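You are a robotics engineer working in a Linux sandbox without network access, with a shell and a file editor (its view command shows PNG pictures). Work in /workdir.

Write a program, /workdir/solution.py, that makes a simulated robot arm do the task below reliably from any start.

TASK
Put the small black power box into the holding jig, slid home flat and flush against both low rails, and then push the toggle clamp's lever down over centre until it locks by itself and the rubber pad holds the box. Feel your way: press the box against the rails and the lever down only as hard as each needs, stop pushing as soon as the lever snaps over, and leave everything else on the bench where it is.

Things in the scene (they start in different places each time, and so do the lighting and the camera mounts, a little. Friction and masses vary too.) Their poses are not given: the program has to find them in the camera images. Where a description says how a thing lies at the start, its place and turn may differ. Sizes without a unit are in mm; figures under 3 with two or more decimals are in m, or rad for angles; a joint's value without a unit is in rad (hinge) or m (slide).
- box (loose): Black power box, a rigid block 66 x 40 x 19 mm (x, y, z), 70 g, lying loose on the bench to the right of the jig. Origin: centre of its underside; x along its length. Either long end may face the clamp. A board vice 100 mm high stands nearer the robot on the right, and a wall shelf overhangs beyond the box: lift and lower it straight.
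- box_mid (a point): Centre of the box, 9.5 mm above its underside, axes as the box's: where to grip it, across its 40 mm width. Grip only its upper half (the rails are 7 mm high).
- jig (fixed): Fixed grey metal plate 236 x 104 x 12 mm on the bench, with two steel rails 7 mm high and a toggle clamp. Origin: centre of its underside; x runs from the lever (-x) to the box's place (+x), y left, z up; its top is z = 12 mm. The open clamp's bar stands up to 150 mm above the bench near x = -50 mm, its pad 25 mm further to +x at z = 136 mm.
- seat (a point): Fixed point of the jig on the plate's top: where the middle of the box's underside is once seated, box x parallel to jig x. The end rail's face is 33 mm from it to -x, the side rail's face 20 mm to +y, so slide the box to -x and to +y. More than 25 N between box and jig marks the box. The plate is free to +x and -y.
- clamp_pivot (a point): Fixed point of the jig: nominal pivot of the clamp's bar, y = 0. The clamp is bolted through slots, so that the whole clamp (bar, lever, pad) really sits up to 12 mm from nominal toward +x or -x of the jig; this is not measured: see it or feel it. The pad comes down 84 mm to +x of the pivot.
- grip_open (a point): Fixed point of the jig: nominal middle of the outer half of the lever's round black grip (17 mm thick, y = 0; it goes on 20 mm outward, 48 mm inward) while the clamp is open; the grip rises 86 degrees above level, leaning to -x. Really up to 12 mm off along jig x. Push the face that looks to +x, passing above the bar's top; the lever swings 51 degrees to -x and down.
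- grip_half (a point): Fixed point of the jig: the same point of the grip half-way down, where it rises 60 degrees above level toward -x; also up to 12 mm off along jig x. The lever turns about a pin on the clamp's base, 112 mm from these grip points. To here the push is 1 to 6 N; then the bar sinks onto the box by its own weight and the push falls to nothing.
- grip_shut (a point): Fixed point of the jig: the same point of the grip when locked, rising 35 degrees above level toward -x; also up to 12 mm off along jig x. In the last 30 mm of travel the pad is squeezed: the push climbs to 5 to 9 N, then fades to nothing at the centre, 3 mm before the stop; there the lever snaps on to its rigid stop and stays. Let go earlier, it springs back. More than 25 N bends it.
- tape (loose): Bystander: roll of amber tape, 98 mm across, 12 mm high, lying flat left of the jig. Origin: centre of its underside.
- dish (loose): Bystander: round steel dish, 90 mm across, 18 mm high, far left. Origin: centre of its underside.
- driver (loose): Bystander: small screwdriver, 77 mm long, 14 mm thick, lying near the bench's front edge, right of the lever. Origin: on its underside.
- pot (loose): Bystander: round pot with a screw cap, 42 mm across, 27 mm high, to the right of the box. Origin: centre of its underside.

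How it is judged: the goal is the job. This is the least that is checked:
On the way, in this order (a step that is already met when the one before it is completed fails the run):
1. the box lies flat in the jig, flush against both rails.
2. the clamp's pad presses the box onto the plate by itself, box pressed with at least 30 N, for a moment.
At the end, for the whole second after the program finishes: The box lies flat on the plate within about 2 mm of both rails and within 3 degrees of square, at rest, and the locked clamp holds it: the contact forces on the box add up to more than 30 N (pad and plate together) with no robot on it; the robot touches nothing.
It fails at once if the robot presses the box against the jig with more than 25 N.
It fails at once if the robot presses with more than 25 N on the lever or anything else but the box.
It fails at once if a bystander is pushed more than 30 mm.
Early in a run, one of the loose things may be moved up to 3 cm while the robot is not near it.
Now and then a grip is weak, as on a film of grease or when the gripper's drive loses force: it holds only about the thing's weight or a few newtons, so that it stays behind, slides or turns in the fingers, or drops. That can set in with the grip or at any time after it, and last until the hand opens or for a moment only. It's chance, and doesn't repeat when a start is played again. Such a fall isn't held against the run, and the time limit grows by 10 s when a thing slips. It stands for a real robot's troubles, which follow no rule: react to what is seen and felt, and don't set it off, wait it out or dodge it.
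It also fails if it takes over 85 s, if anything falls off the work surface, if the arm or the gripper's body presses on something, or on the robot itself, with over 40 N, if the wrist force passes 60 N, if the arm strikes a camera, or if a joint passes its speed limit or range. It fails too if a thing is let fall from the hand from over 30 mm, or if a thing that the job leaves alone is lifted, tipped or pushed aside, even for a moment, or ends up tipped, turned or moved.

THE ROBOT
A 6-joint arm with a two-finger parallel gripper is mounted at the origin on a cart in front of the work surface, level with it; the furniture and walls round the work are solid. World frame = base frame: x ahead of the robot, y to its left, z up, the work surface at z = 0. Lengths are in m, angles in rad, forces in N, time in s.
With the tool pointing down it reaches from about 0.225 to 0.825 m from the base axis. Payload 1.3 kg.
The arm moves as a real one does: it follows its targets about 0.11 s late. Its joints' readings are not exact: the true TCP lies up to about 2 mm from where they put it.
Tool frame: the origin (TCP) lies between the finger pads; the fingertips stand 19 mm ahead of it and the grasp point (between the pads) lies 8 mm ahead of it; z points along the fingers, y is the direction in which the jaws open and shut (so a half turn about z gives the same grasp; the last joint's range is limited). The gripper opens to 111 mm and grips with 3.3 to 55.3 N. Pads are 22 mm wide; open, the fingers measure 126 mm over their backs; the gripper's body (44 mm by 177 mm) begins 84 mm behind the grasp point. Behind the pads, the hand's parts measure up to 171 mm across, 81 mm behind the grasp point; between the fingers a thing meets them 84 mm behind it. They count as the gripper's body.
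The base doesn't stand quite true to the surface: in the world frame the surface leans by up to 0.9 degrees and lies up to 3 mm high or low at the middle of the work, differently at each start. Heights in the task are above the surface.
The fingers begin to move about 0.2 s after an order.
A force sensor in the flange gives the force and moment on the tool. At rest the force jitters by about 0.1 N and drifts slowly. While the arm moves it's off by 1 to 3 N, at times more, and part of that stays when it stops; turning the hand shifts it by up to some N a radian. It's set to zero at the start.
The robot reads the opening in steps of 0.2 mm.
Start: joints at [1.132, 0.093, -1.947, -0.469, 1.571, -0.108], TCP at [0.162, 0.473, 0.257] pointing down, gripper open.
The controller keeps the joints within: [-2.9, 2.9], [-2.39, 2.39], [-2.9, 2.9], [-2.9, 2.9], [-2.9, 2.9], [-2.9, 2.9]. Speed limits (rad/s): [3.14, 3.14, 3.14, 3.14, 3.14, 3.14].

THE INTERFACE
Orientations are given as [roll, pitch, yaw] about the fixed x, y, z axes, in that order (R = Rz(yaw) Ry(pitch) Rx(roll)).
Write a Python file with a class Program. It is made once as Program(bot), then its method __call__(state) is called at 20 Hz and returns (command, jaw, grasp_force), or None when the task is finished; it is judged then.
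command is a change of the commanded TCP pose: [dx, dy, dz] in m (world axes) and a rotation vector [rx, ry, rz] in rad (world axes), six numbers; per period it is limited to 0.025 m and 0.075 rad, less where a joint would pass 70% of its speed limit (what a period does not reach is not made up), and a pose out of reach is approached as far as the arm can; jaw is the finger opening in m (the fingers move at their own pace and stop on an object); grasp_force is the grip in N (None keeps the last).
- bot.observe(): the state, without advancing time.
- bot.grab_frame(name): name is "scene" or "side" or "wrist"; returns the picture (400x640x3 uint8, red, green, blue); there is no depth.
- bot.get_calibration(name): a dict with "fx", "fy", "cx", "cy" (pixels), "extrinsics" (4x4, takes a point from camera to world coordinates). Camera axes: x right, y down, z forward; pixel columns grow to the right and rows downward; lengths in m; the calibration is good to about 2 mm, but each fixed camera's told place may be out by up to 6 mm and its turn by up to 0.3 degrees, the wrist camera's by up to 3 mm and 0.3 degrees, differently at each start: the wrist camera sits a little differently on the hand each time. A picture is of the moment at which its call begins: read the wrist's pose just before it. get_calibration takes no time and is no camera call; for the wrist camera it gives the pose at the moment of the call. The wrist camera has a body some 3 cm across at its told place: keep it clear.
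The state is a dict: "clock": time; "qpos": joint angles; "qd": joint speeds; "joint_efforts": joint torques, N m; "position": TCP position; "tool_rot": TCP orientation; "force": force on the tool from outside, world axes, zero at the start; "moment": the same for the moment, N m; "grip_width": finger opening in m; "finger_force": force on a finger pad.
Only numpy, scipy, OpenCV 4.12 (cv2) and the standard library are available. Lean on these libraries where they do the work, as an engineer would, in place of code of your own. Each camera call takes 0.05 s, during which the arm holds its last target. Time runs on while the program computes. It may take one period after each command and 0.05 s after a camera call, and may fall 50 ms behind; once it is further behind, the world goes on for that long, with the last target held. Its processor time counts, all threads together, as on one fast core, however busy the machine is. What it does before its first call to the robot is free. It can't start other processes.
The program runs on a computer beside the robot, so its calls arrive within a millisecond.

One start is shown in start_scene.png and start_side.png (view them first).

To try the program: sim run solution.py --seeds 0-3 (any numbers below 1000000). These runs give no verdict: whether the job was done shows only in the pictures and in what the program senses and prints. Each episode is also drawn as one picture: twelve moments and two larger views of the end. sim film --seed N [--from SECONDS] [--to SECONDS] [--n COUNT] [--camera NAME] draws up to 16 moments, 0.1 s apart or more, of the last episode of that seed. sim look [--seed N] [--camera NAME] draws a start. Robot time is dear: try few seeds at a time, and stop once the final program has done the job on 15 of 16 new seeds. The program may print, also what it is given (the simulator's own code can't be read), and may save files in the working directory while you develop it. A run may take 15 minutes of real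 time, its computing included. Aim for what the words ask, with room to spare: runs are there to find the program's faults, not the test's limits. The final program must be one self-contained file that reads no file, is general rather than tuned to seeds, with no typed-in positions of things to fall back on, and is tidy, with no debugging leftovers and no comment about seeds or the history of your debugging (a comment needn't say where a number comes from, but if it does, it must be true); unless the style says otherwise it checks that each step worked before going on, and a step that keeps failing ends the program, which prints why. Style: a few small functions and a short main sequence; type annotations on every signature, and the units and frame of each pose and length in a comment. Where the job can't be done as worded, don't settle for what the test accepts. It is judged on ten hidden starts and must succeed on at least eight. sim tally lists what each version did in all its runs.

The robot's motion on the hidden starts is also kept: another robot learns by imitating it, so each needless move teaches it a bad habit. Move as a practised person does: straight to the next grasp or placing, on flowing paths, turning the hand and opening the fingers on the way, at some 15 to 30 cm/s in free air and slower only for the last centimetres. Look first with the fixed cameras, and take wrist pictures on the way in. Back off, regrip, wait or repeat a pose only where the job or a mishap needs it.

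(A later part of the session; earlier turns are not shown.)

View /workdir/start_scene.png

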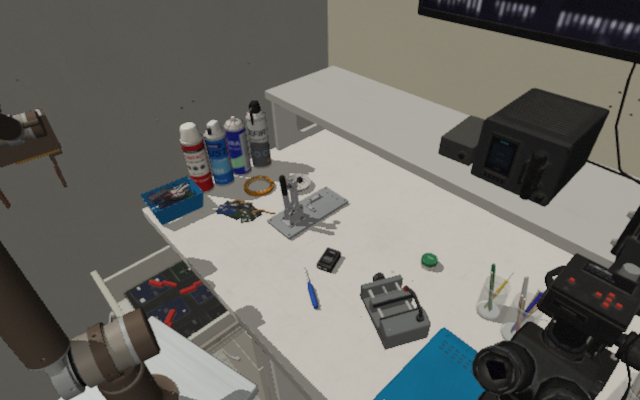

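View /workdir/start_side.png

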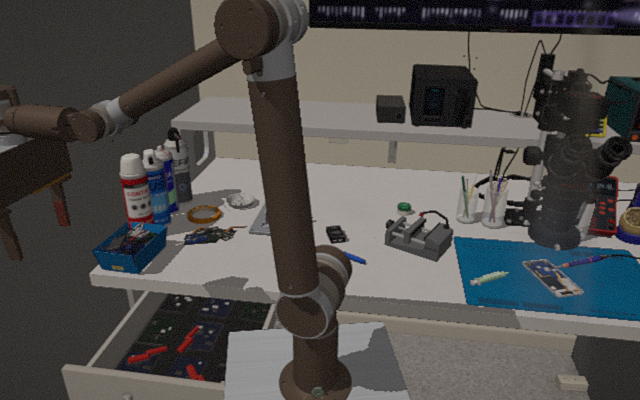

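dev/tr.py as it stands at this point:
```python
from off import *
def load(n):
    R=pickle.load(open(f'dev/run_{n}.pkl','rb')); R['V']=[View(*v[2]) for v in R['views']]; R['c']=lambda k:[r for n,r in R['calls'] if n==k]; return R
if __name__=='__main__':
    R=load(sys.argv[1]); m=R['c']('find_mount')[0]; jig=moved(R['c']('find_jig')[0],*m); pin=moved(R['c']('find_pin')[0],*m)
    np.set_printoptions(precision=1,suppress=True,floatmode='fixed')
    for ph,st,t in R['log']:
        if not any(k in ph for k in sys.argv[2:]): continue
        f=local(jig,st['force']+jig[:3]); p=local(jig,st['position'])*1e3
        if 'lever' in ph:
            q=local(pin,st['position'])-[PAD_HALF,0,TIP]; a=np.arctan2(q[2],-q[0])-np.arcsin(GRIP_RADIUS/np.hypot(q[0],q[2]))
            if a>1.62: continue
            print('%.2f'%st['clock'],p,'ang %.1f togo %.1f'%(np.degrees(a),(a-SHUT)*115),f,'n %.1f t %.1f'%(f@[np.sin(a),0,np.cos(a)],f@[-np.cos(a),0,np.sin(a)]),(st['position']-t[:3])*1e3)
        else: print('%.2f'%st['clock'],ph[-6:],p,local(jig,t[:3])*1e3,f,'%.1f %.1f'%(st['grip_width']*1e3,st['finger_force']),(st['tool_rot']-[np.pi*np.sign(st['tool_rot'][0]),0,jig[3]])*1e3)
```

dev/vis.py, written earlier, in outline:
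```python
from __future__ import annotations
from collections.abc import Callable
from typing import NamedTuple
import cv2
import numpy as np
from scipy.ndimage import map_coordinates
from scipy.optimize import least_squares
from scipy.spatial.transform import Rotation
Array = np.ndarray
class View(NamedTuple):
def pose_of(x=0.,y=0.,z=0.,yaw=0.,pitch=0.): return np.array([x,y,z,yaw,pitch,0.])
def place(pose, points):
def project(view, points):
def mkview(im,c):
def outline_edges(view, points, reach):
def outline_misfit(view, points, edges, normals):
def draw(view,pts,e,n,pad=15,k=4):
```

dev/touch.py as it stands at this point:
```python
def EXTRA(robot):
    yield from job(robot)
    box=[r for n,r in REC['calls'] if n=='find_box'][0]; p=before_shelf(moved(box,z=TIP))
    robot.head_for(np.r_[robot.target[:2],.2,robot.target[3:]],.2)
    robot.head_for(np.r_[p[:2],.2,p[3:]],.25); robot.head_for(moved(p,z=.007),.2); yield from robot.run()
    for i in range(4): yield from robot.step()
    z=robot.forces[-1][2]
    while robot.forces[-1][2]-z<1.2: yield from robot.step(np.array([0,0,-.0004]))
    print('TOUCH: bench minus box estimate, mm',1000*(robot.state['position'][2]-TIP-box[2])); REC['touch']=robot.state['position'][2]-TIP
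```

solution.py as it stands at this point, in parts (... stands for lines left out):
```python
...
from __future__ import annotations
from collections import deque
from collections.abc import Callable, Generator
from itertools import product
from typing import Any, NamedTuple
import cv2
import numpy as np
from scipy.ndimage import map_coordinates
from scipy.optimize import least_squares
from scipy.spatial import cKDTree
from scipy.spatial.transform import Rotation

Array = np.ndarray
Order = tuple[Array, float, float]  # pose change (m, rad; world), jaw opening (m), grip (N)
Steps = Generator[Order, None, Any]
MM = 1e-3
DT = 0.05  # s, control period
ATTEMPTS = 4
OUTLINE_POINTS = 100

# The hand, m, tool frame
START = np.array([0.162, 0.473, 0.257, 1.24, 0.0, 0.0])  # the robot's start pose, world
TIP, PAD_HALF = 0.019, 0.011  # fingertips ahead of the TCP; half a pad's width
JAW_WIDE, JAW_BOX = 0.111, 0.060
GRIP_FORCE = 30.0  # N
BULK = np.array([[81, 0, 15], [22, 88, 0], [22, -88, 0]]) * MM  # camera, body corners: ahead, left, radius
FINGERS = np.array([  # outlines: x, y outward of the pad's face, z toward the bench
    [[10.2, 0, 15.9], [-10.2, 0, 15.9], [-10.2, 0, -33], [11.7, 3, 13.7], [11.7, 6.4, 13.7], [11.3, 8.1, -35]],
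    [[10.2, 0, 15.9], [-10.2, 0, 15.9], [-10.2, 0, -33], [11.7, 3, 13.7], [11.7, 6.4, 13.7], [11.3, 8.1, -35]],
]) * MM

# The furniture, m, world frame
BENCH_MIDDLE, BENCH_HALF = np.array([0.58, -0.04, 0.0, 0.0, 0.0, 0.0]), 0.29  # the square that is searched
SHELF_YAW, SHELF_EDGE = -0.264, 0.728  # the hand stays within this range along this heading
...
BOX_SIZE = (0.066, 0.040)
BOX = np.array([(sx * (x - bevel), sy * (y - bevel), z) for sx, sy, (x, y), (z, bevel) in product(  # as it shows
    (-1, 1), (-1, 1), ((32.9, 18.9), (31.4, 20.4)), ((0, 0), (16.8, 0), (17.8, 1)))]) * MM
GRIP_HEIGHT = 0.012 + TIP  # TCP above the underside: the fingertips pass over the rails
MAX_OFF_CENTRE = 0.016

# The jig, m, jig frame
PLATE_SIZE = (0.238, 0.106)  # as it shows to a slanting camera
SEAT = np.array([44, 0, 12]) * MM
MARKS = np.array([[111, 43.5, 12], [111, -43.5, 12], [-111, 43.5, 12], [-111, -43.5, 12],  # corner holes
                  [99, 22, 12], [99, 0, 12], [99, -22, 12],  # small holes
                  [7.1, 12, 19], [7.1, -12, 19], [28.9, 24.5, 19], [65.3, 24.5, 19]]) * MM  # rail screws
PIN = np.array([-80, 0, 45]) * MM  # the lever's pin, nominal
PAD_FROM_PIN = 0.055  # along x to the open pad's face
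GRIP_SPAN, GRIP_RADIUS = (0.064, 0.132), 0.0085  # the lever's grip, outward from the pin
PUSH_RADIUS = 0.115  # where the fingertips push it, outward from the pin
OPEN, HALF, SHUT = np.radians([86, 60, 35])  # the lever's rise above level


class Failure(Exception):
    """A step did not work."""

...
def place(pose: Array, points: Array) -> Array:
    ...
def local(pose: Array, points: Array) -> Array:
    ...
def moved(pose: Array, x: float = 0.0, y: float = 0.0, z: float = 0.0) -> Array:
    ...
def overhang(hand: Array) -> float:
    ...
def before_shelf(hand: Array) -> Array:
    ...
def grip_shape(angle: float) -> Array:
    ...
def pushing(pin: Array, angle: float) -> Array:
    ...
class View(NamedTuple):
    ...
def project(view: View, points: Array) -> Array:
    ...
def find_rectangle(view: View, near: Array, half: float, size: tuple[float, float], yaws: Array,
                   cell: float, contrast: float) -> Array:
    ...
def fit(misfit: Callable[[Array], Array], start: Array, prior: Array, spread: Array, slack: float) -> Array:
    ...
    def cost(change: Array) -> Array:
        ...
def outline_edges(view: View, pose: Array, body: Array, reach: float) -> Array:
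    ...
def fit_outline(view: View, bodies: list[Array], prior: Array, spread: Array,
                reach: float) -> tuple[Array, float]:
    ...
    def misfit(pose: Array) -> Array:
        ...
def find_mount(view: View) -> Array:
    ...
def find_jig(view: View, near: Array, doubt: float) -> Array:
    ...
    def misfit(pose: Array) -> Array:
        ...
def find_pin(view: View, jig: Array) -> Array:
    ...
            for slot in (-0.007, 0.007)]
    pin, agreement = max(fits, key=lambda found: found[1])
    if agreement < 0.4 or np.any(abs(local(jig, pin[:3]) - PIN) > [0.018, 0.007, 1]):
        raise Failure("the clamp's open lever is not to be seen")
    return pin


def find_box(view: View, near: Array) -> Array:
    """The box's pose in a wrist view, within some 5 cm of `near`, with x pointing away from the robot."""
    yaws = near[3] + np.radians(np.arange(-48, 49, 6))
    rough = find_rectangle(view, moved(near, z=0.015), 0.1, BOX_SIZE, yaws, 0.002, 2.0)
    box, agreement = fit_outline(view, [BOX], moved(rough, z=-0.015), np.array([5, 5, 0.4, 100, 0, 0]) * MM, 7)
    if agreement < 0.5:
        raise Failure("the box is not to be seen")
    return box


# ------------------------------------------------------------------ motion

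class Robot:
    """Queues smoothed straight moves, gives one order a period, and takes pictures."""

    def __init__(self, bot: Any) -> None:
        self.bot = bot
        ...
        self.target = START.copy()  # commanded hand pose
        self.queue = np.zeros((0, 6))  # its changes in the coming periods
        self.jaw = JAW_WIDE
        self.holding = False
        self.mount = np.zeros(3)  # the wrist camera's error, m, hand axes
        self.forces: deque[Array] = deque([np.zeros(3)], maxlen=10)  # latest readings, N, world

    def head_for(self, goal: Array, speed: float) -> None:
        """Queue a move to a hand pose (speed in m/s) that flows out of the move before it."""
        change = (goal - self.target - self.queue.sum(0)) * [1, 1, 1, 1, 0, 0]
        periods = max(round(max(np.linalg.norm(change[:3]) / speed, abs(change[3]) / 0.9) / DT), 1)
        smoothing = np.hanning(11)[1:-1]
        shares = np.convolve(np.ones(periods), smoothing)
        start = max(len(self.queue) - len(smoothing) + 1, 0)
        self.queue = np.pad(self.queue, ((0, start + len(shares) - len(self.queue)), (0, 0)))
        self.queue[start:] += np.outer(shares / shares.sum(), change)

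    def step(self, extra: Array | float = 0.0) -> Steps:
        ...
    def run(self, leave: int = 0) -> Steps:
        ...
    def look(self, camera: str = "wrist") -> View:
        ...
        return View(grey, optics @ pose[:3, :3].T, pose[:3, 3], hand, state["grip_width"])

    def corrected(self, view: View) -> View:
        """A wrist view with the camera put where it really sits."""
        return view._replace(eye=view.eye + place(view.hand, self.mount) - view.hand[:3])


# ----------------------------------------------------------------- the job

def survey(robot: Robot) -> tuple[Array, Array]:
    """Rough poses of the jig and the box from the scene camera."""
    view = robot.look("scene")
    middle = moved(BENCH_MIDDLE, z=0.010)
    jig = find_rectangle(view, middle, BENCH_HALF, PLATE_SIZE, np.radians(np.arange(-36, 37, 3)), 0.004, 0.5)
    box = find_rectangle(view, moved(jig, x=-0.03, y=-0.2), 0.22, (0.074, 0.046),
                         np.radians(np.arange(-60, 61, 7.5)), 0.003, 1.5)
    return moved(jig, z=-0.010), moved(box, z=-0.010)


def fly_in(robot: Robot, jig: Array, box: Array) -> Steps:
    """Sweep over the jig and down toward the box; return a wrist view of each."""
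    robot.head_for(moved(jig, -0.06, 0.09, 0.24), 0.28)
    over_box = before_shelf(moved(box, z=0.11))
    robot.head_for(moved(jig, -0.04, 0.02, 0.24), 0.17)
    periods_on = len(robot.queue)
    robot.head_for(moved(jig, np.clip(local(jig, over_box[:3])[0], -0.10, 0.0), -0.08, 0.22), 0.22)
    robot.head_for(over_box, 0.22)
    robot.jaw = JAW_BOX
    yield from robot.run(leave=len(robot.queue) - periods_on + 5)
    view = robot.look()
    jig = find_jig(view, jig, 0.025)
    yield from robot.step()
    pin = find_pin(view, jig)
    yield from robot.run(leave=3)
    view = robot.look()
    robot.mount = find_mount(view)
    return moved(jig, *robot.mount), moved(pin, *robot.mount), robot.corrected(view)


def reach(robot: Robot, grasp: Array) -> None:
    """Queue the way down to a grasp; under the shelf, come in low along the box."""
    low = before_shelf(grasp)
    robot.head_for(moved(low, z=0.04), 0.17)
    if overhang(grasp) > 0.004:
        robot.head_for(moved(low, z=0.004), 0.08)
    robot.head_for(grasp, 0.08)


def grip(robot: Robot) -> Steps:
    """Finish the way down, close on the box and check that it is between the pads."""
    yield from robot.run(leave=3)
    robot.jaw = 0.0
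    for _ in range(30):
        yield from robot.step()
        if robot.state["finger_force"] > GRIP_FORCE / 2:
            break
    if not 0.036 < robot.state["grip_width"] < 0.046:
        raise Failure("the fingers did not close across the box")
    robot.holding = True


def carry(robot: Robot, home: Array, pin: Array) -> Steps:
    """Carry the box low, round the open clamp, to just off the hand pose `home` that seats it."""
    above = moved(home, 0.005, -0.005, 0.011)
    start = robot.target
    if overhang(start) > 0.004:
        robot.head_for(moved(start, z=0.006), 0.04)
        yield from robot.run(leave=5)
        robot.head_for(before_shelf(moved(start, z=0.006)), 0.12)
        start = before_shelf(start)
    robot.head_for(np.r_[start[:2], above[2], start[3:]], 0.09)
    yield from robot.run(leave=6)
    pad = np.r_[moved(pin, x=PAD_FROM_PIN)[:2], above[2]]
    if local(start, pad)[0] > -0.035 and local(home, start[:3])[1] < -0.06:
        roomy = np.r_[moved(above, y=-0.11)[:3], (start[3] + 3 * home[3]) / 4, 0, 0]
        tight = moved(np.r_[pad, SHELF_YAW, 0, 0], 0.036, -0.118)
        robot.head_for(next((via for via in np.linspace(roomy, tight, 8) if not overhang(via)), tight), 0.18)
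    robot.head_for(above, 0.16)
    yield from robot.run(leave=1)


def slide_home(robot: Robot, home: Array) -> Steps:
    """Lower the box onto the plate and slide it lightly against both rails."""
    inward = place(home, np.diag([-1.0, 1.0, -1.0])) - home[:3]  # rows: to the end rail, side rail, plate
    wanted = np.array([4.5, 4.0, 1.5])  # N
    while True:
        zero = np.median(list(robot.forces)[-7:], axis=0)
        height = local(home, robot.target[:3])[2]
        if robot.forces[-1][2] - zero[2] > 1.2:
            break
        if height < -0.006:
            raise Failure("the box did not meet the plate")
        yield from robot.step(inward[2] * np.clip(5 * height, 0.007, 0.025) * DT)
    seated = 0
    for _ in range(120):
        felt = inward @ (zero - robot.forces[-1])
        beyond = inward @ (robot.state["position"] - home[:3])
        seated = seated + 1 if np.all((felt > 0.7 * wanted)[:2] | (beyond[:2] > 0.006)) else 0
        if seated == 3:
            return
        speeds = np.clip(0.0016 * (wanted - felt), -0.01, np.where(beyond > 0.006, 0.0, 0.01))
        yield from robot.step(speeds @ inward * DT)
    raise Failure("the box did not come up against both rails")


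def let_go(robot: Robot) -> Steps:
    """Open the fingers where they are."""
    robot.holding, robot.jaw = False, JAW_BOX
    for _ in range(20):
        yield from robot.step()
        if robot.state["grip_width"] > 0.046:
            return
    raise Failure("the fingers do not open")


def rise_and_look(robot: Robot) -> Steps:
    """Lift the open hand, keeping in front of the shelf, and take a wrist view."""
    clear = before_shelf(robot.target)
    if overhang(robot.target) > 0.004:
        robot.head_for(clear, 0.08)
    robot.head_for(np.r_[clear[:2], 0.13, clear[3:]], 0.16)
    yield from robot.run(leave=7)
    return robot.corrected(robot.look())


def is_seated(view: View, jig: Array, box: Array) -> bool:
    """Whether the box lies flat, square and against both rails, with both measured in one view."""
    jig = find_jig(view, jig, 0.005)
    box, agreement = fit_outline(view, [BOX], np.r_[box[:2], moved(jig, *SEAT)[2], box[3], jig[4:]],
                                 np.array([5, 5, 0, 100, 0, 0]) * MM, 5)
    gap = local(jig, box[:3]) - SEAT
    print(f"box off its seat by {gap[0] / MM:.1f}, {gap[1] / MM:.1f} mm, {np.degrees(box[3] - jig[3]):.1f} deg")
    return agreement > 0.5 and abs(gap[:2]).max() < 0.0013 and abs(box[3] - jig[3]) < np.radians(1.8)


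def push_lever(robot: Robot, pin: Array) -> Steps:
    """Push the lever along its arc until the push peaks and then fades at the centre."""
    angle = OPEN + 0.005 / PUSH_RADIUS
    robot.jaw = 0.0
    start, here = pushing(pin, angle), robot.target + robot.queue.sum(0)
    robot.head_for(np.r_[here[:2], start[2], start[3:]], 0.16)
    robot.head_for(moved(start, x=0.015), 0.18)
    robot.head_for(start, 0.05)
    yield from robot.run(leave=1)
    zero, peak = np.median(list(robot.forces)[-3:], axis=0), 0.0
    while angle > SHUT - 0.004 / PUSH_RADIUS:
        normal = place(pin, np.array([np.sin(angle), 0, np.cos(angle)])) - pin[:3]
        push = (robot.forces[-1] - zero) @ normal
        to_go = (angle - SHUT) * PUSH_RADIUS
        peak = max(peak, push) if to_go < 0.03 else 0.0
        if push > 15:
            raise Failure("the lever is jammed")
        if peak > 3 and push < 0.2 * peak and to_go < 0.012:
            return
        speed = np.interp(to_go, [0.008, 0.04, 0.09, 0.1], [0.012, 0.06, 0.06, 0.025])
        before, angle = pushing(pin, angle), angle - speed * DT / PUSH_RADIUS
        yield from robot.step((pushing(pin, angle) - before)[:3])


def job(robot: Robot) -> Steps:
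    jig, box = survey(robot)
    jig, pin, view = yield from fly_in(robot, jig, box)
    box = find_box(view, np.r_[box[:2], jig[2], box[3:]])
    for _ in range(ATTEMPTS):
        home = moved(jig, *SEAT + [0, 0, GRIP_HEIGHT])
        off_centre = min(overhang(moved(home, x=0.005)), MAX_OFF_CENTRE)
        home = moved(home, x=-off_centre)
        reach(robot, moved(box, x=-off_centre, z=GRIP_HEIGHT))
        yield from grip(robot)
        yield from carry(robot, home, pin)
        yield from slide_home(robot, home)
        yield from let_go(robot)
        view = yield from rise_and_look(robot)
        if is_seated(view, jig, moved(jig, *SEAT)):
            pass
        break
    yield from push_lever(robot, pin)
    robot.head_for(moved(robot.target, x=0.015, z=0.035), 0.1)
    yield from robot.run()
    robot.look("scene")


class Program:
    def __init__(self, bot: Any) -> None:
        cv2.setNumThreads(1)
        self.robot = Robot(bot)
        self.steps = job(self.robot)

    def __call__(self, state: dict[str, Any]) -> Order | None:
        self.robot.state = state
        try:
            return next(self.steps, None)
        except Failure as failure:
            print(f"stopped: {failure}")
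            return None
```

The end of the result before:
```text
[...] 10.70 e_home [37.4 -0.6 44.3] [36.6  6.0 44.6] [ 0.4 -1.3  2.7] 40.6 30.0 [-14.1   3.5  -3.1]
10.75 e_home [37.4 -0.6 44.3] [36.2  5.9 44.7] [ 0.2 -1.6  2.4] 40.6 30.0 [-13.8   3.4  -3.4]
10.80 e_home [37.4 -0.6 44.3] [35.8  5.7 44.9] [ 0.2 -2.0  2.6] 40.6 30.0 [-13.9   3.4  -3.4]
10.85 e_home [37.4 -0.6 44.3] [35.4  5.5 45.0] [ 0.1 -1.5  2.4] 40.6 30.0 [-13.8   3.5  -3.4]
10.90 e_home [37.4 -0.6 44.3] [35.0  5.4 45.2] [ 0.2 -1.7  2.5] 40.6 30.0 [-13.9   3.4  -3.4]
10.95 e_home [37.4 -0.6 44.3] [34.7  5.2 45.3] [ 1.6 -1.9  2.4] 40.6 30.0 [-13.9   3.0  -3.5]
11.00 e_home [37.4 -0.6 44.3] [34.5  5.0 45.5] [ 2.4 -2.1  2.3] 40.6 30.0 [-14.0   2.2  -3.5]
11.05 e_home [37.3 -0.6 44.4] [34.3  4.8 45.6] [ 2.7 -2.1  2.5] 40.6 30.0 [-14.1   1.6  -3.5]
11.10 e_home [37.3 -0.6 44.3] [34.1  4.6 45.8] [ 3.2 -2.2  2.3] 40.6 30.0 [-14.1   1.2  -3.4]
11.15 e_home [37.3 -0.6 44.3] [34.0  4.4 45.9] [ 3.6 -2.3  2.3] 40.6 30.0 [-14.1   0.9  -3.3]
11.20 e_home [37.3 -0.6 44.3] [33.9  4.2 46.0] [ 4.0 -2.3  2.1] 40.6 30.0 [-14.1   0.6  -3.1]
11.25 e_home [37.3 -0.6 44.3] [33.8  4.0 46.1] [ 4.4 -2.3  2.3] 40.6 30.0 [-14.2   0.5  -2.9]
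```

```bash
cd /workdir; python3 dev/tr.py a6d2a2 EXTRA | awk '$1>15.9 && $1<16.6'; python3 dev/tr.py 1a69d9 EXTRA | awk '$1>15.9 && $1<16.7'; cat > dev/v.py <<'E'
from tr import *
from vis import draw,sheet
ims=[]
for n in sys.argv[1:]:
    R=load(n); m=R['c']('find_mount')[0]; V=R['V']; j0=R['c']('find_jig')[0]; pin=R['c']('find_pin')[0]
    im=cv2.cvtColor((255*(V[1].grey/263)**.7).astype(np.uint8),cv2.COLOR_GRAY2BGR)
    for q in project(V[1],place(j0,MARKS)): cv2.circle(im,tuple(np.int32(q.round())),6,(0,0,255))
    cv2.polylines(im,[cv2.convexHull(np.int32(project(V[1],place(pin,grip_shape(OPEN))).round()))],True,(0,255,0)); ims.append(im)
    v=V[3]._replace(eye=V[3].eye+place(V[3].hand,m)-V[3].hand[:3]); j=R['c']('find_jig')[1]
    P=place(moved(j,*SEAT),BOX); ims.append(draw(v,P,project(v,place(j,MARKS)),0,70,3))
    ims.append(draw(V[-1],place(pin,grip_shape(SHUT)),np.zeros((0,2)),0,30,5))
sheet(ims,'dev/a.png')
E
python3 dev/v.py a6d2a2 1a69d9
```

View /workdir/dev/a.png

```text
15.95 [-170.6   -1.1  142.9] ang 38.4 togo 6.8 [ 3.0 -1.8  0.3] n 2.1 t -2.2 [ 1.9 -0.3  4.1]
16.00 EXTRA [-172.7   -1.1  141.2] [-172.5   -0.8  138.8] [ 0.7 -2.0 -0.6] 0.4 0.0 [-1.1  0.5 -0.1]
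16.05 EXTRA [-174.0   -0.8  140.1] [-172.3   -0.8  139.2] [-0.2 -1.8 -1.4] 0.4 0.0 [-0.6  3.0 -0.0]
16.10 EXTRA [-173.6   -0.9  140.5] [-171.9   -0.8  140.2] [ 0.0 -1.6 -0.8] 0.4 0.0 [-0.9  0.5  0.0]
16.15 EXTRA [-173.4   -1.0  140.7] [-171.1   -0.8  141.9] [ 0.4 -1.8 -0.1] 0.4 0.0 [-1.0 -0.6 -0.1]
16.20 EXTRA [-173.6   -0.9  140.4] [-170.0   -0.8  144.6] [ 0.1 -1.6 -0.5] 0.4 0.0 [-0.7  0.5  0.0]
16.25 EXTRA [-173.7   -0.9  140.5] [-168.6   -0.8  148.0] [ 0.2 -1.8  0.6] 0.4 0.0 [-0.9  1.4 -0.0]
16.30 EXTRA [-174.0   -0.8  140.1] [-166.8   -0.8  152.0] [ 0.2 -1.7 -0.3] 0.4 0.0 [0.1 7.5 0.1]
16.35 EXTRA [-173.2   -0.9  140.9] [-165.0   -0.8  156.3] [-0.0 -1.9 -1.1] 0.4 0.0 [ 0.5 11.8  0.0]
16.40 EXTRA [-171.4   -1.1  143.7] [-163.2   -0.8  160.5] [-0.8 -2.1 -0.9] 0.4 0.0 [ 0.7 12.8 -0.0]
16.45 EXTRA [-168.8   -1.3  148.2] [-161.5   -0.8  164.5] [-0.1 -1.4 -0.6] 0.4 0.0 [ 0.6 10.7  0.0]
16.50 EXTRA [-166.2   -1.6  152.9] [-160.0   -0.8  168.0] [-0.2 -1.8 -0.3] 0.4 0.0 [ 0.2  8.5 -0.3]
16.55 EXTRA [-164.3   -1.7  157.2] [-158.9   -0.8  170.6] [ 0.4 -1.8 -0.7] 0.4 0.0 [ 0.3  8.0 -0.7]
15.95 [-142.5   -0.1  148.9] ang 43.0 togo 16.0 [5.5 2.7 1.4] n 4.8 t -3.1 [5.0 0.9 5.6]
16.00 [-144.0   -0.1  147.5] ang 41.9 togo 13.9 [5.1 2.3 0.6] n 3.8 t -3.4 [3.9 0.8 4.7]
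16.05 EXTRA [-146.1   -0.0  145.7] [-147.9   -0.6  142.9] [ 2.2  3.0 -0.0] 0.4 0.9 [-1.5 -2.7  2.0]
16.10 EXTRA [-148.8    0.1  143.5] [-147.7   -0.6  143.3] [ 0.0  3.7 -0.5] 0.4 0.0 [-1.0  4.3  1.5]
16.15 EXTRA [-149.9    0.2  142.5] [-147.3   -0.6  144.2] [ 0.0  3.9 -0.2] 0.4 0.1 [-0.3  6.3  1.2]
16.20 EXTRA [-149.2   -0.1  143.3] [-146.6   -0.6  146.0] [0.2 3.9 0.3] 0.4 0.0 [-1.1  3.3  1.0]
16.25 EXTRA [-149.6   -0.1  142.9] [-145.5   -0.6  148.6] [-0.5  3.7 -0.4] 0.4 0.0 [-1.0  4.8  0.7]
16.30 EXTRA [-149.7    0.0  142.8] [-144.0   -0.6  152.0] [ 0.3  3.5 -0.2] 0.4 0.0 [-0.3  5.8  0.8]
16.35 EXTRA [-149.8    0.1  143.1] [-142.3   -0.6  156.0] [-0.1  3.6 -0.9] 0.4 0.0 [1.3 9.9 0.8]
16.40 EXTRA [-149.0   -0.1  145.0] [-140.5   -0.6  160.3] [-0.0  3.9 -0.6] 0.4 0.0 [ 2.0 11.9  0.4]
16.45 EXTRA [-146.7   -0.7  149.1] [-138.6   -0.6  164.6] [ 0.4  4.3 -0.3] 0.4 0.0 [ 1.8  9.6 -0.7]
16.50 EXTRA [-144.1   -1.5  154.0] [-136.9   -0.6  168.6] [ 0.3  3.8 -0.1] 0.4 0.0 [ 1.0  6.7 -1.8]
16.55 EXTRA [-141.8   -2.1  158.8] [-135.5   -0.6  172.0] [ 0.3  2.9 -0.1] 0.4 0.0 [ 0.5  4.7 -2.8]
16.60 EXTRA [-140.0   -2.7  163.1] [-134.3   -0.6  174.6] [ 0.8  2.5 -0.3] 0.4 0.0 [-0.3  4.2 -3.6]
16.65 EXTRA [-138.4   -3.0  167.0] [-133.6   -0.6  176.4] [ 1.0  3.6 -0.5] 0.4 0.0 [-1.4  4.3 -3.9]
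```

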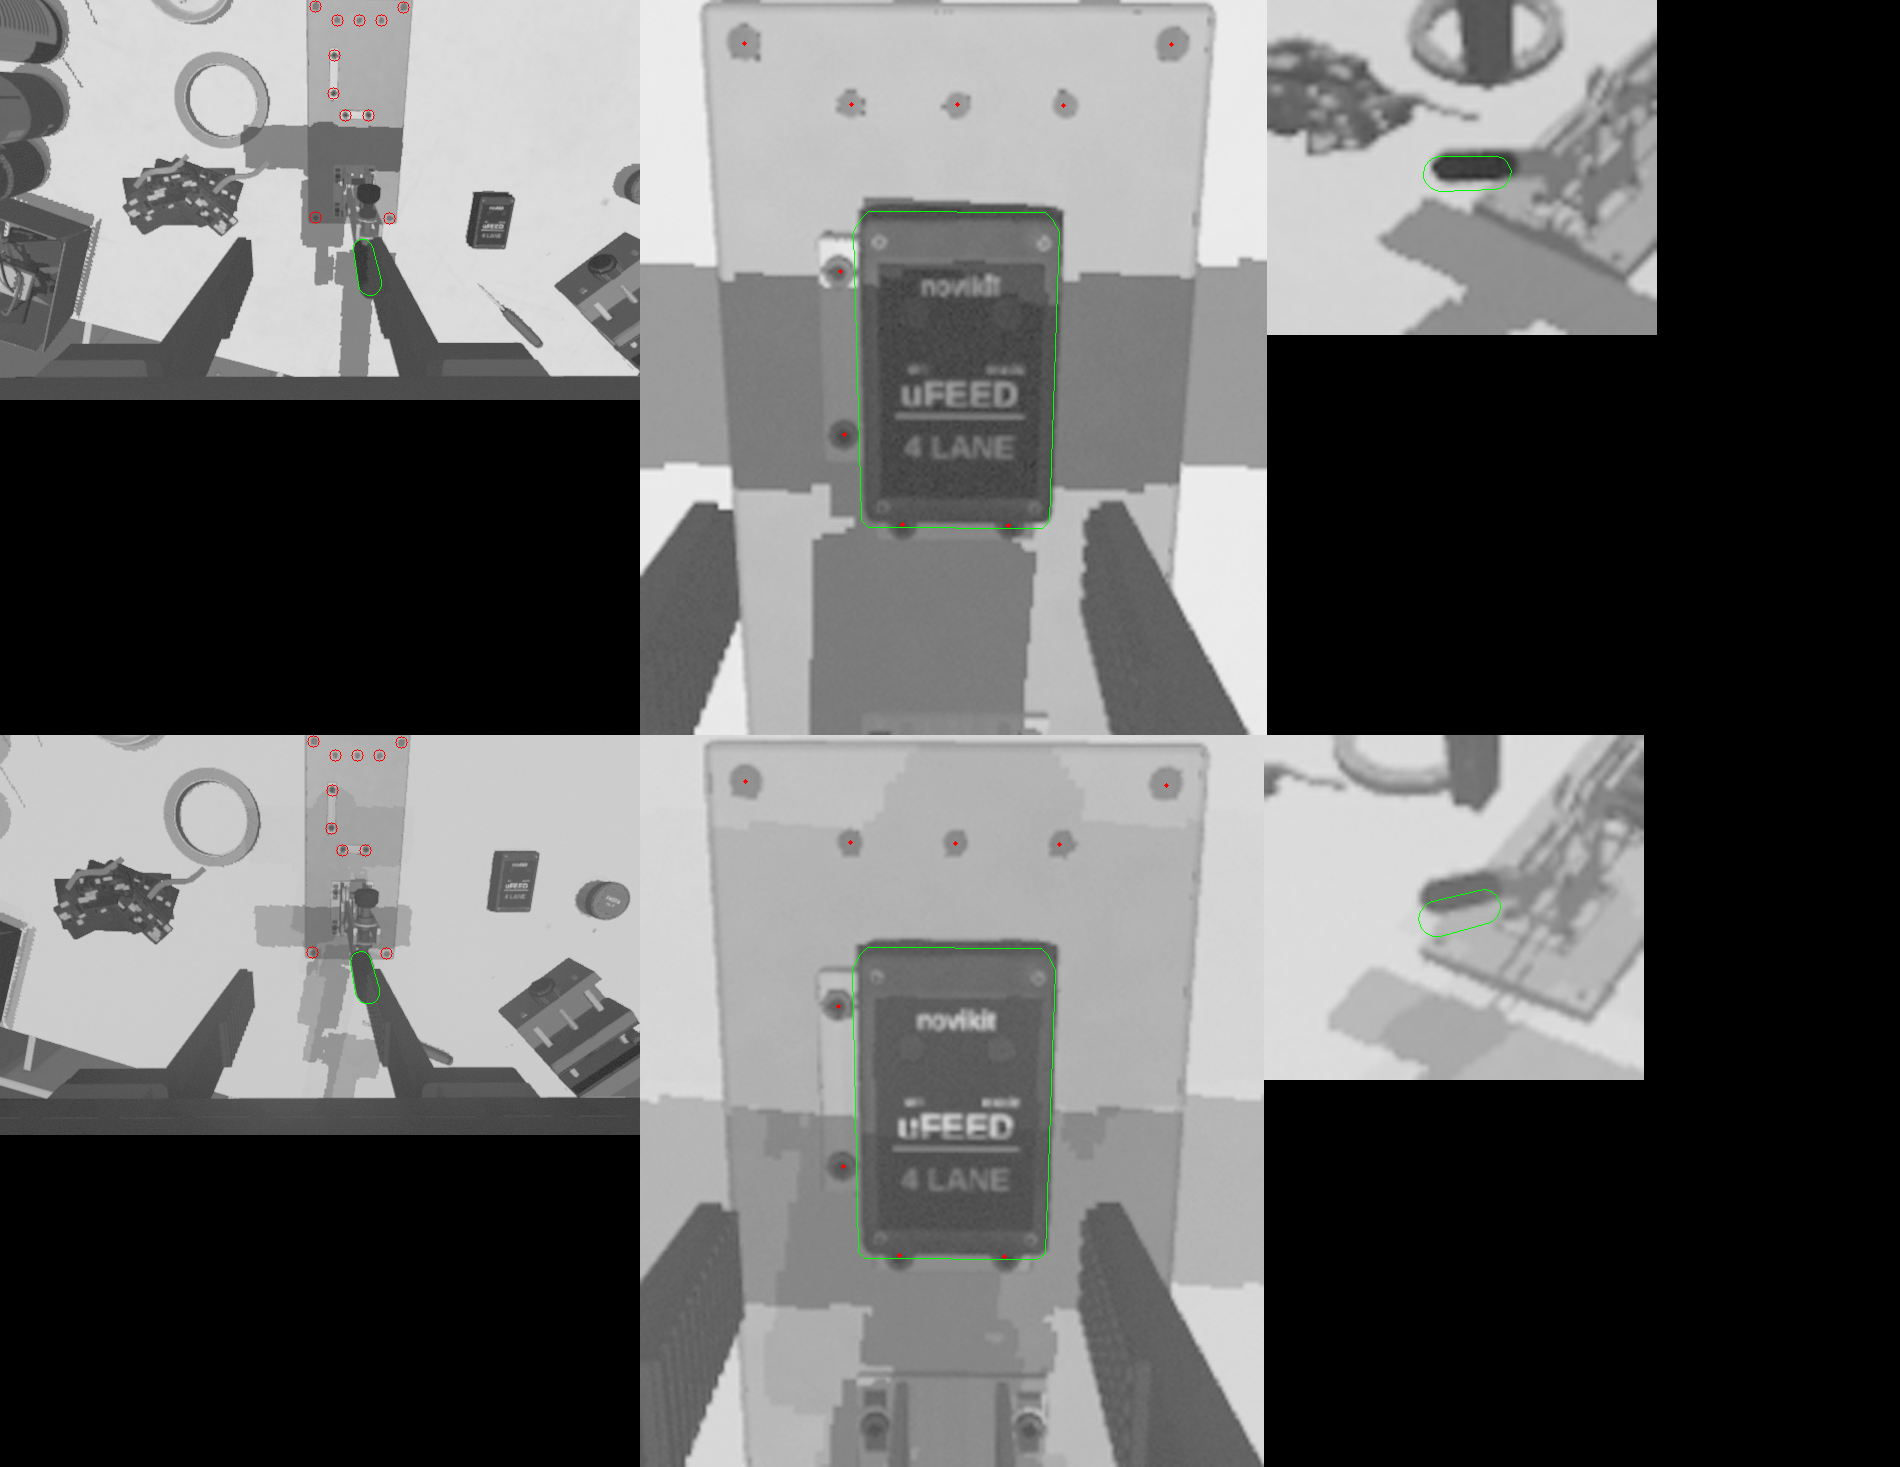

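```bash
cd /workdir; cat > dev/p.py <<'E'
s=open('solution.py').read()
a=s.index('# ----------------------------------------------------------------- the job'); b=s.index('class Program')
s=s[:a]+'''# ----------------------------------------------------------------- the job

def survey(robot: Robot) -> tuple[Array, Array]:
    """Rough poses of the jig and of the box to its right, from the scene camera."""
    view = robot.look("scene")
    jig = find_rectangle(view, moved(BENCH_MIDDLE, z=0.010), BENCH_HALF, (0.238, 0.106),
                         np.radians(np.arange(-36, 37, 3)), 0.004, 0.5)
    box = find_rectangle(view, moved(jig, x=-0.03, y=-0.2), 0.22, (0.074, 0.046),
                         np.radians(np.arange(-60, 61, 7.5)), 0.003, 1.5)
    return moved(jig, z=-0.010), moved(box, z=-0.010)


def fly_in(robot: Robot, jig: Array, box: Array) -> Steps:
    """Sweep over the jig and down toward the box; return the poses of jig, lever pin and box."""
    over_box = before_shelf(moved(box, z=LOOK_HEIGHT))
    robot.head_for(moved(jig, -0.06, 0.08, 0.24), 0.28)
    robot.head_for(moved(jig, -0.04, 0.0, 0.24), 0.17)
    over_jig = len(robot.queue) - 5
    robot.head_for(moved(jig, np.clip(local(jig, over_box[:3])[0], -0.10, 0.0), -0.08, 0.22), 0.2)
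    robot.head_for(over_box, 0.2)
    yield from robot.run(leave=len(robot.queue) - over_jig)
    view = robot.look()
    robot.jaw = JAW_BOX
    jig = find_jig(view, jig, 0.025)
    yield from robot.step()
    pin = find_pin(view, jig)
    yield from robot.run(leave=4)
    view = robot.look()
    robot.mount = find_mount(view)
    jig, pin = moved(jig, *robot.mount), moved(pin, *robot.mount)  # the hand was square to the jig
    return jig, pin, find_box(robot.corrected(view), jig, box)


def pick(robot: Robot, grasp: Array) -> Steps:
    """Go down to a hand pose (under the shelf: in low along the box) and grip the box."""
    low = before_shelf(grasp)
    robot.head_for(moved(low, z=0.04), 0.16)
    if overhang(grasp) > 0.004:
        robot.head_for(moved(low, z=0.007), 0.09)
    robot.head_for(grasp, 0.08)
    yield from robot.run(leave=2)
    robot.jaw = 0.0
    for _ in range(16):
        yield from robot.step()
        if robot.state["finger_force"] > GRIP_FORCE / 2:
            break
    if not 0.036 < robot.state["grip_width"] < 0.046:
        raise Failure("the fingers did not close across the box")
    robot.holding = True


def carry(robot: Robot, home: Array, pin: Array) -> Steps:
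    """Carry the box low, round the open clamp, to just off the hand pose `home` that seats it."""
    above, start = moved(home, 0.004, -0.004, 0.011), robot.target
    if overhang(start) > 0.004:
        robot.head_for(moved(start, z=0.006), 0.04)
        yield from robot.run(leave=5)
        start = before_shelf(moved(start, z=0.006))
        robot.head_for(start, 0.12)
    robot.head_for(np.r_[start[:2], above[2], start[3:]], 0.09)
    yield from robot.run(leave=6)
    pad = np.r_[moved(pin, x=PAD_FROM_PIN)[:2], above[2]]
    aside = -local(above, start[:3])[1]
    if aside > 0.06 and local(start, pad)[0] > -0.04:  # the gripper's body is not yet past the pad
        roomy = np.r_[moved(above, y=-0.11)[:3], (start[3] + 3 * home[3]) / 4, 0, 0]
        tight = moved(np.r_[pad, SHELF_YAW, 0, 0], 0.038, -0.118)
        robot.head_for(next((via for via in np.linspace(roomy, tight, 8) if not overhang(via)), tight), 0.18)
    robot.head_for(above, 0.16, last=0.025)
    yield from robot.run(leave=2)


def touch_down(robot: Robot, home: Array) -> Steps:
    """Lower the box until the plate is felt; return the force reading (N, world) just before."""
    while (height := local(home, robot.target[:3])[2]) > -0.009:
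        zero = np.median(list(robot.forces)[-7:], axis=0)
        if robot.forces[-1][2] - zero[2] > 1.2:
            return zero
        yield from robot.step(np.array([0, 0, -np.clip(0.01 + 3 * height, 0.01, 0.025) * DT]))
    raise Failure("the box did not meet the plate")


def slide_home(robot: Robot, home: Array) -> Steps:
    """Slide the box on the plate until both rails push back lightly."""
    inward = place(home, np.diag([-1.0, 1.0, -1.0])) - home[:3]  # rows: to the end rail, side rail, plate
    wanted = np.array([4.5, 4.0, 1.5])  # N
    gains = np.array([1.6, 4.5, 1.6]) * MM  # m/s per N; the arm is softest sideways
    zero = yield from touch_down(robot, home)
    held = 0
    for _ in range(120):
        felt = inward @ (zero - robot.forces[-1])
        passed = inward @ (robot.state["position"] - home[:3]) > 0.008  # as when the box slides in the fingers
        held = held + 1 if np.all(((felt > 0.7 * wanted) | passed)[:2]) else 0
        if held == 3:
            return
        yield from robot.step(np.clip(gains * (wanted - felt), -0.01, 0.02 * ~passed) @ inward * DT)
    raise Failure("the box did not come up against both rails")


def let_go(robot: Robot) -> Steps:
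    """Stop, ease off and open the fingers."""
    robot.holding, robot.jaw = False, JAW_BOX
    robot.brake()
    robot.head_for(np.r_[robot.state["position"], robot.target[3:]], 0.1)
    for _ in range(30):
        yield from robot.step()
        if robot.state["grip_width"] > 0.046:
            return
    raise Failure("the fingers do not open")


def rise_and_look(robot: Robot, goal: Array) -> Steps:
    """Lift the open hand toward a pose, passing before the shelf; return a wrist view from the way."""
    if overhang(robot.target) > 0.004:
        robot.head_for(moved(before_shelf(robot.target), z=0.004), 0.1)
    robot.head_for(goal, 0.17)
    while len(robot.queue) and robot.state["position"][2] < LOOK_HEIGHT - 0.015:
        yield from robot.step()
    return robot.corrected(robot.look())


def seat_box(robot: Robot, jig: Array, pin: Array, box: Array) -> Steps:
    """Put the box home and see that it is there; after a slip, find it and take it up again."""
    home = moved(jig, *SEAT + [0, 0, GRIP_HEIGHT])
    off_centre = min(overhang(moved(home, x=0.004)), MAX_OFF_CENTRE)  # keeps the camera from the shelf
    home = moved(home, x=-off_centre)
    for _ in range(ATTEMPTS):
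        try:
            yield from pick(robot, moved(box, x=-off_centre, z=GRIP_HEIGHT))
            yield from carry(robot, home, pin)
            yield from slide_home(robot, home)
            way_up = moved(pushing(pin, OPEN), x=PAD_FROM_PIN + 0.025, z=-0.005)
        except Failure as mishap:
            print(f"trying again: {mishap}")
            way_up = before_shelf(np.r_[robot.state["position"][:2], LOOK_HEIGHT, robot.target[3:]])
        left_at = moved(np.r_[robot.state["position"], robot.target[3:]], x=off_centre)
        yield from let_go(robot)
        view = yield from rise_and_look(robot, way_up)
        box = find_box(view, jig, left_at)
        yield from robot.step()
        if is_seated(view, jig, box):
            return
        robot.brake()
    raise Failure("the box will not stay home against both rails")


def push_lever(robot: Robot, pin: Array, angle: float) -> Steps:
    """Push the lever along its arc from this angle; return whether it was felt to snap over."""
    zero = np.median(list(robot.forces)[-3:], axis=0)
    peak = low = 0.0  # N: the most push while the pad is squeezed, and the least since
    while angle > SHUT - 0.015 / PUSH_RADIUS:
        normal = moved(pin, np.sin(angle), 0, np.cos(angle))[:3] - pin[:3]
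        push = (robot.forces[-1] - zero) @ normal
        to_go = (angle - SHUT) * PUSH_RADIUS + (robot.state["position"] - robot.target[:3]) @ normal
        if push > 14:
            break
        if peak > 3.5 and to_go < 0.016 and (push < 0.15 * peak or low < min(0.5 * peak, push - 2)):
            return True  # the push has faded, or has faded and met the stop
        if to_go < 0.028:
            peak, low = (push, push) if push > peak else (peak, min(low, push))
        speed = np.interp(to_go, [0.012, 0.045, 0.09, 0.105], [0.014, 0.065, 0.065, 0.035])
        before, angle = pushing(pin, angle), angle - speed * DT / PUSH_RADIUS
        yield from robot.step((pushing(pin, angle) - before)[:3])
    return False


def lock_clamp(robot: Robot, pin: Array) -> Steps:
    """Push the lever over centre with shut fingers and feel that it stays down as they leave it."""
    robot.jaw = 0.0
    robot.head_for(moved(pushing(pin, OPEN), x=PAD_FROM_PIN + 0.015), 0.17)
    for angle in (OPEN + 0.05, HALF, HALF):
        robot.head_for(pushing(pin, angle), 0.17, last=0.015)
        yield from robot.run(leave=2)
        snapped = yield from push_lever(robot, pin, angle)
        robot.head_for(moved(pushing(pin, HALF), z=0.005), 0.1)
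        pushes = []  # N, upward and to +x of the jig
        while len(robot.queue):
            yield from robot.step()
            pushes.append(local(pin, pin[:3] + robot.forces[-1]) @ [0.7, 0, 0.7])
        if snapped and np.percentile(pushes[3:], 85) - pushes[-1] < 2.5:
            return
        print("trying again: the lever did not stay down")
    raise Failure("the clamp does not lock")


def job(robot: Robot) -> Steps:
    jig, box = survey(robot)
    jig, pin, box = yield from fly_in(robot, jig, box)
    yield from seat_box(robot, jig, pin, box)
    yield from lock_clamp(robot, pin)
    print("done: the box is home and the clamp is locked")


'''+s[b:]
a=s.index('def find_box'); b=s.index('# ------------------------------------------------------------------ motion')
s=s[:a]+'''def find_box(view: View, jig: Array, near: Array) -> Array:
    """The box's pose on the bench or the plate, from a wrist view, within some 6 cm of `near`."""
    yaws = near[3] + np.radians(np.arange(-48, 49, 8))
    rough = find_rectangle(view, np.r_[near[:2], jig[2] + 0.02], 0.1, BOX_SIZE, yaws, 0.002, 2.0)
    from_plate = max(abs(local(jig, rough[:3])[:2]) - PLATE_HALF)
    rough[2] = jig[2] + (SEAT[2] if from_plate < 0 else 0.0)
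    box, agreement = fit_outline(view, [BOX], rough, np.array([5, 5, 0.4, 100, 0, 0]) * MM, 7)
    if agreement < 0.4:
        raise Failure("the box is not to be seen")
    return moved(box, z=0.002 if 0 <= from_plate < 0.04 else 0.0)  # a finger must pass over the plate


def is_seated(view: View, jig: Array, box: Array) -> bool:
    """Whether the box lies flat, square and against both rails, with both measured in one wrist view."""
    if np.linalg.norm(local(jig, box[:3]) - SEAT) > 0.01:
        return False
    jig = find_jig(view, jig, 0.005)
    on_plate = np.r_[box[:2], moved(jig, *SEAT)[2], box[3], jig[4:]]
    box, agreement = fit_outline(view, [BOX], on_plate, np.array([5, 5, 0, 100, 0, 0]) * MM, 4)
    gaps = (local(jig, box[:3]) - SEAT)[:2] * [1, -1]
    print(f"gaps to the rails {gaps[0] / MM:.1f} and {gaps[1] / MM:.1f} mm, turn {np.degrees(box[3] - jig[3]):.1f} deg")
    return agreement > 0.5 and -0.003 < gaps.min() and gaps.max() < 0.0012 and abs(box[3] - jig[3]) < 0.03


'''+s[b:]
s=s.replace("PLATE_SIZE = (0.238, 0.106)  # as it shows to a slanting camera","PLATE_HALF = np.array([118, 52]) * MM")
s=s.replace("SEAT = np.array([44, 0, 12])","SEAT = np.array([45.8, -0.6, 12])").replace("PIN = np.array([-80, 0, 45])","PIN = np.array([-80, 0, 48])")
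s=s.replace("GRIP_FORCE = 30.0  # N\n","GRIP_FORCE = 30.0  # N\nLOOK_HEIGHT = 0.11  # the TCP above the bench for a close view\n")
s=s.replace("PUSH_RADIUS = 0.115","PUSH_RADIUS = 0.113")
a=s.index('    def head_for'); b=s.index('    def step')
s=s[:a]+'''    def head_for(self, goal: Array, speed: float, last: float = 0.0) -> None:
        """Queue a move to a hand pose that flows out of the one before; its `last` stretch (m) is slow."""
        change = (goal - self.target - self.queue.sum(0)) * [1, 1, 1, 1, 0, 0]
        length = np.linalg.norm(change[:3])
        fast = np.ones(max(round(max((length - last) / speed, abs(change[3]) / 0.9) / DT), 1))
        slow = np.full(round(min(last, length) / (0.4 * speed) / DT), 0.4)
        shares = np.convolve(np.r_[fast, slow], SMOOTHING)
        start = max(len(self.queue) - len(SMOOTHING) + 1, 0)
        self.queue = np.pad(self.queue, ((0, start + len(shares) - len(self.queue)), (0, 0)))
        self.queue[start:] += np.outer(shares / shares.sum(), change)

    def brake(self) -> None:
        """Drop the queued moves and come to a quick, smooth stop."""
        self.queue = np.outer([0.8, 0.5, 0.2], self.queue[:1].sum(0))

'''+s[b:]
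s=s.replace("ATTEMPTS = 4\n","SMOOTHING = np.hanning(11)[1:-1]  # spreads each change of speed over these periods\nATTEMPTS = 4\n")
open('solution.py','w').write(s)
E
python3 dev/p.py
cat > dev/touch.py <<'E'
def EXTRA(robot):
    yield from job(robot)
    robot.look('scene')
    jig=moved([r for n,r in REC['calls'] if n=='find_jig'][0],*robot.mount)
    box=[r for n,r in REC['calls'] if n=='find_box'][0]; p=before_shelf(moved(box,z=TIP))
    robot.jaw=.07
    robot.head_for(before_shelf(moved(jig,.02,0,.15)),.25); yield from robot.run(); robot.look(); robot.jaw=0
    robot.head_for(np.r_[p[:2],.15,p[3:]],.25); robot.head_for(moved(p,z=.007),.2,.02); yield from robot.run()
    for i in range(4): yield from robot.step()
    z=robot.forces[-1][2]
    while robot.forces[-1][2]-z<1.2: yield from robot.step(np.array([0,0,-.0004]))
    print('TOUCH: bench minus box estimate, mm',1000*(robot.state['position'][2]-TIP-box[2])); REC['touch']=robot.state['position'][2]-TIP
E
cat solution.py dev/touch.py dev/hook.py > dev/t.py; sim run dev/t.py --seeds 8-11
```

```text
seed 8: ran (19.85 s)
  peaks (forces smoothed over 0.04 s; joint_speed as a share of its limit): {'wrist_N': 9.03, 'joint_speed': 0.22}
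  printed:
       survey (array([ 0.598 , -0.038 ,  0.    ,  0.2094]), array([ 0.5282, -0.1689,  0.    , -0.1309])) 174 ms
    0.00 EXTRA/fly_in [0.1586 0.4702 0.2474]
       find_jig [ 0.5909 -0.0368 -0.0017  0.1691  0.0012 -0.0001] 52 ms
       find_pin [ 0.5167 -0.0496  0.0464  0.1691  0.0012 -0.0001] 56 ms
       find_mount [ 0.0012 -0.0013  0.0007] 40 ms
       find_box [ 0.5359 -0.1651  0.0001 -0.0812  0.      0.    ] 60 ms
    3.90 EXTRA/seat_box/pick [ 0.5292 -0.1659  0.1346]
    5.40 EXTRA/seat_box/carry [ 0.5366 -0.1651  0.0318]
    7.50 EXTRA/seat_box/slide_home/touch_down [ 0.6419 -0.039   0.0535]
    8.25 EXTRA/seat_box/slide_home [ 0.6448 -0.0343  0.0432]
    9.25 EXTRA/seat_box/let_go [ 0.6376 -0.0291  0.0438]
    9.55 EXTRA/seat_box/rise_and_look [ 0.6349 -0.0253  0.0412]
       find_box [ 0.6374 -0.0299  0.0123  0.1659  0.      0.    ] 64 ms
    10.20 EXTRA/seat_box [ 0.6262 -0.0333  0.1028]
       find_jig [ 0.5919 -0.0369  0.0019  0.1695  0.0024 -0.0001] 51 ms
    gaps to the rails 0.5 and 0.2 mm, turn -0.1 deg
    10.30 EXTRA/lock_clamp [ 0.6241 -0.0357  0.1175]
    11.25 EXTRA/lock_clamp/push_lever [ 0.5379 -0.0503  0.1803]
    13.65 EXTRA/lock_clamp [ 0.4434 -0.0619  0.142 ]
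    done: the box is home and the clamp is locked
    14.55 EXTRA [ 0.4805 -0.0567  0.1732]
    TOUCH: bench minus box estimate, mm 0.6041243630037301
    18.55  [ 0.5365 -0.1652  0.0197]
    saved 756e94
seed 9: ran (20.9 s)
  peaks (forces smoothed over 0.04 s; joint_speed as a share of its limit): {'wrist_N': 10.13, 'joint_speed': 0.26}
  printed:
       survey (array([0.662 , 0.086 , 0.    , 0.1571]), array([ 0.5967, -0.1592,  0.    , -0.1309])) 175 ms
    0.00 EXTRA/fly_in [0.1577 0.4705 0.2474]
       find_jig [ 0.6627  0.0826 -0.0037  0.1665  0.001   0.    ] 48 ms
       find_pin [0.5847 0.0698 0.0444 0.1665 0.001  0.    ] 57 ms
       find_mount [0.0002 0.0009 0.0006] 44 ms
       find_box [ 0.6168 -0.1542 -0.002  -0.0057  0.      0.    ] 68 ms
    4.15 EXTRA/seat_box/pick [ 0.5923 -0.1424  0.1201]
    5.65 EXTRA/seat_box/carry [ 0.6014 -0.154   0.0298]
    8.05 EXTRA/seat_box/slide_home/touch_down [0.6965 0.0816 0.0513]
    9.00 EXTRA/seat_box/slide_home [0.6996 0.0847 0.0397]
    10.15 EXTRA/seat_box/let_go [0.6921 0.0891 0.0401]
    10.45 EXTRA/seat_box/rise_and_look [0.689  0.093  0.0376]
       find_box [0.7075 0.0912 0.01   0.1653 0.     0.    ] 67 ms
    11.10 EXTRA/seat_box [0.6806 0.0888 0.0954]
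       find_jig [ 0.6622  0.0842 -0.      0.1649  0.0016 -0.0005] 58 ms
    gaps to the rails 0.2 and -0.1 mm, turn 0.0 deg
    11.20 EXTRA/lock_clamp [0.6791 0.0869 0.109 ]
    12.15 EXTRA/lock_clamp/push_lever [0.6063 0.072  0.1798]
    14.40 EXTRA/lock_clamp [0.5099 0.059  0.1389]
    done: the box is home and the clamp is locked
    15.30 EXTRA [0.5471 0.0634 0.1711]
    TOUCH: bench minus box estimate, mm 2.1136963537599085
    19.60  [ 0.6164 -0.1543  0.0191]
    saved 8cfce7
seed 10: ran (21.55 s)
  peaks (forces smoothed over 0.04 s; joint_speed as a share of its limit): {'wrist_N': 8.27, 'joint_speed': 0.4}
  printed:
       survey (array([ 0.606 ,  0.018 ,  0.    , -0.2094]), array([ 0.6871, -0.1334,  0.    ,  0.3927])) 185 ms
    0.00 EXTRA/fly_in [0.1584 0.4721 0.2558]
       find_jig [ 0.5956  0.0179 -0.0024 -0.2117  0.0012  0.    ] 55 ms
       find_pin [ 0.5132  0.0339  0.0458 -0.2117  0.0012  0.    ] 56 ms
       find_mount [ 0.0021 -0.0023  0.0025] 44 ms
       find_box [ 0.6867 -0.1548  0.0015  0.4091  0.      0.    ] 66 ms
    3.95 EXTRA/seat_box/pick [ 0.6213 -0.1447  0.1231]
    6.20 EXTRA/seat_box/carry [ 0.6871 -0.1547  0.0331]
    9.05 EXTRA/seat_box/slide_home/touch_down [ 0.6445 -0.0024  0.0556]
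    9.55 EXTRA/seat_box/slide_home [0.6466 0.0003 0.0464]
    10.80 EXTRA/seat_box/let_go [0.6432 0.0048 0.0469]
    11.10 EXTRA/seat_box/rise_and_look [0.6415 0.0096 0.0453]
       find_box [ 0.6422  0.0048  0.013  -0.2102  0.      0.    ] 53 ms
    11.70 EXTRA/seat_box [0.629  0.008  0.0959]
       find_jig [ 0.5975  0.0151  0.0039 -0.2112  0.0015  0.    ] 41 ms
    gaps to the rails 0.4 and 0.1 mm, turn 0.1 deg
    11.80 EXTRA/lock_clamp [0.6264 0.0087 0.1106]
    12.80 EXTRA/lock_clamp/push_lever [0.5346 0.0265 0.1811]
    15.05 EXTRA/lock_clamp [0.4422 0.0456 0.1443]
    done: the box is home and the clamp is locked
    15.95 EXTRA [0.4772 0.0396 0.1742]
    TOUCH: bench minus box estimate, mm -0.47055786125333704
    20.25  [ 0.6242 -0.182   0.0201]
    saved 850e5b
seed 11: ran (20.25 s)
  peaks (forces smoothed over 0.04 s; joint_speed as a share of its limit): {'wrist_N': 7.56, 'joint_speed': 0.22}
  printed:
       survey (array([ 0.566 ,  0.026 ,  0.    , -0.2618]), array([ 0.4753, -0.0704,  0.    ,  0.    ])) 165 ms
    0.00 EXTRA/fly_in [0.1642 0.4701 0.2497]
       find_jig [ 0.5766  0.0331 -0.007  -0.284   0.     -0.    ] 56 ms
       find_pin [ 0.4861  0.0598  0.041  -0.284   0.     -0.    ] 59 ms
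       find_mount [0.0027 0.0007 0.0021] 45 ms
       find_box [ 0.4749 -0.0416 -0.0043 -0.0648  0.      0.    ] 54 ms
    3.65 EXTRA/seat_box/pick [ 0.478  -0.0669  0.1345]
    5.25 EXTRA/seat_box/carry [ 0.4755 -0.0408  0.0274]
    7.55 EXTRA/seat_box/slide_home/touch_down [0.6255 0.0131 0.0497]
    8.15 EXTRA/seat_box/slide_home [0.6279 0.0142 0.0402]
    9.55 EXTRA/seat_box/let_go [0.6236 0.0233 0.0408]
    9.85 EXTRA/seat_box/rise_and_look [0.6226 0.0282 0.04  ]
       find_box [ 0.6224  0.0223  0.0077 -0.2863  0.      0.    ] 71 ms
    10.50 EXTRA/seat_box [0.6036 0.0259 0.0985]
       find_jig [ 0.5793  0.0357 -0.0011 -0.2841 -0.0007 -0.0004] 55 ms
    gaps to the rails -0.3 and -0.1 mm, turn -0.2 deg
    10.60 EXTRA/lock_clamp [0.6002 0.0255 0.1132]
    11.55 EXTRA/lock_clamp/push_lever [0.5083 0.0521 0.1759]
    14.10 EXTRA/lock_clamp [0.414  0.0814 0.1355]
    done: the box is home and the clamp is locked
    15.05 EXTRA [0.452  0.0696 0.1685]
    TOUCH: bench minus box estimate, mm 1.4746685889639923
    18.95  [ 0.4752 -0.042   0.0162]
    saved f1ccc8
seed 8 drawn, picture: /workdir/pics/film_33_8.png
seed 9 drawn, picture: /workdir/pics/film_33_9.png
seed 10 drawn, picture: /workdir/pics/film_33_10.png
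seed 11 drawn, picture: /workdir/pics/film_33_11.png
4 run
```

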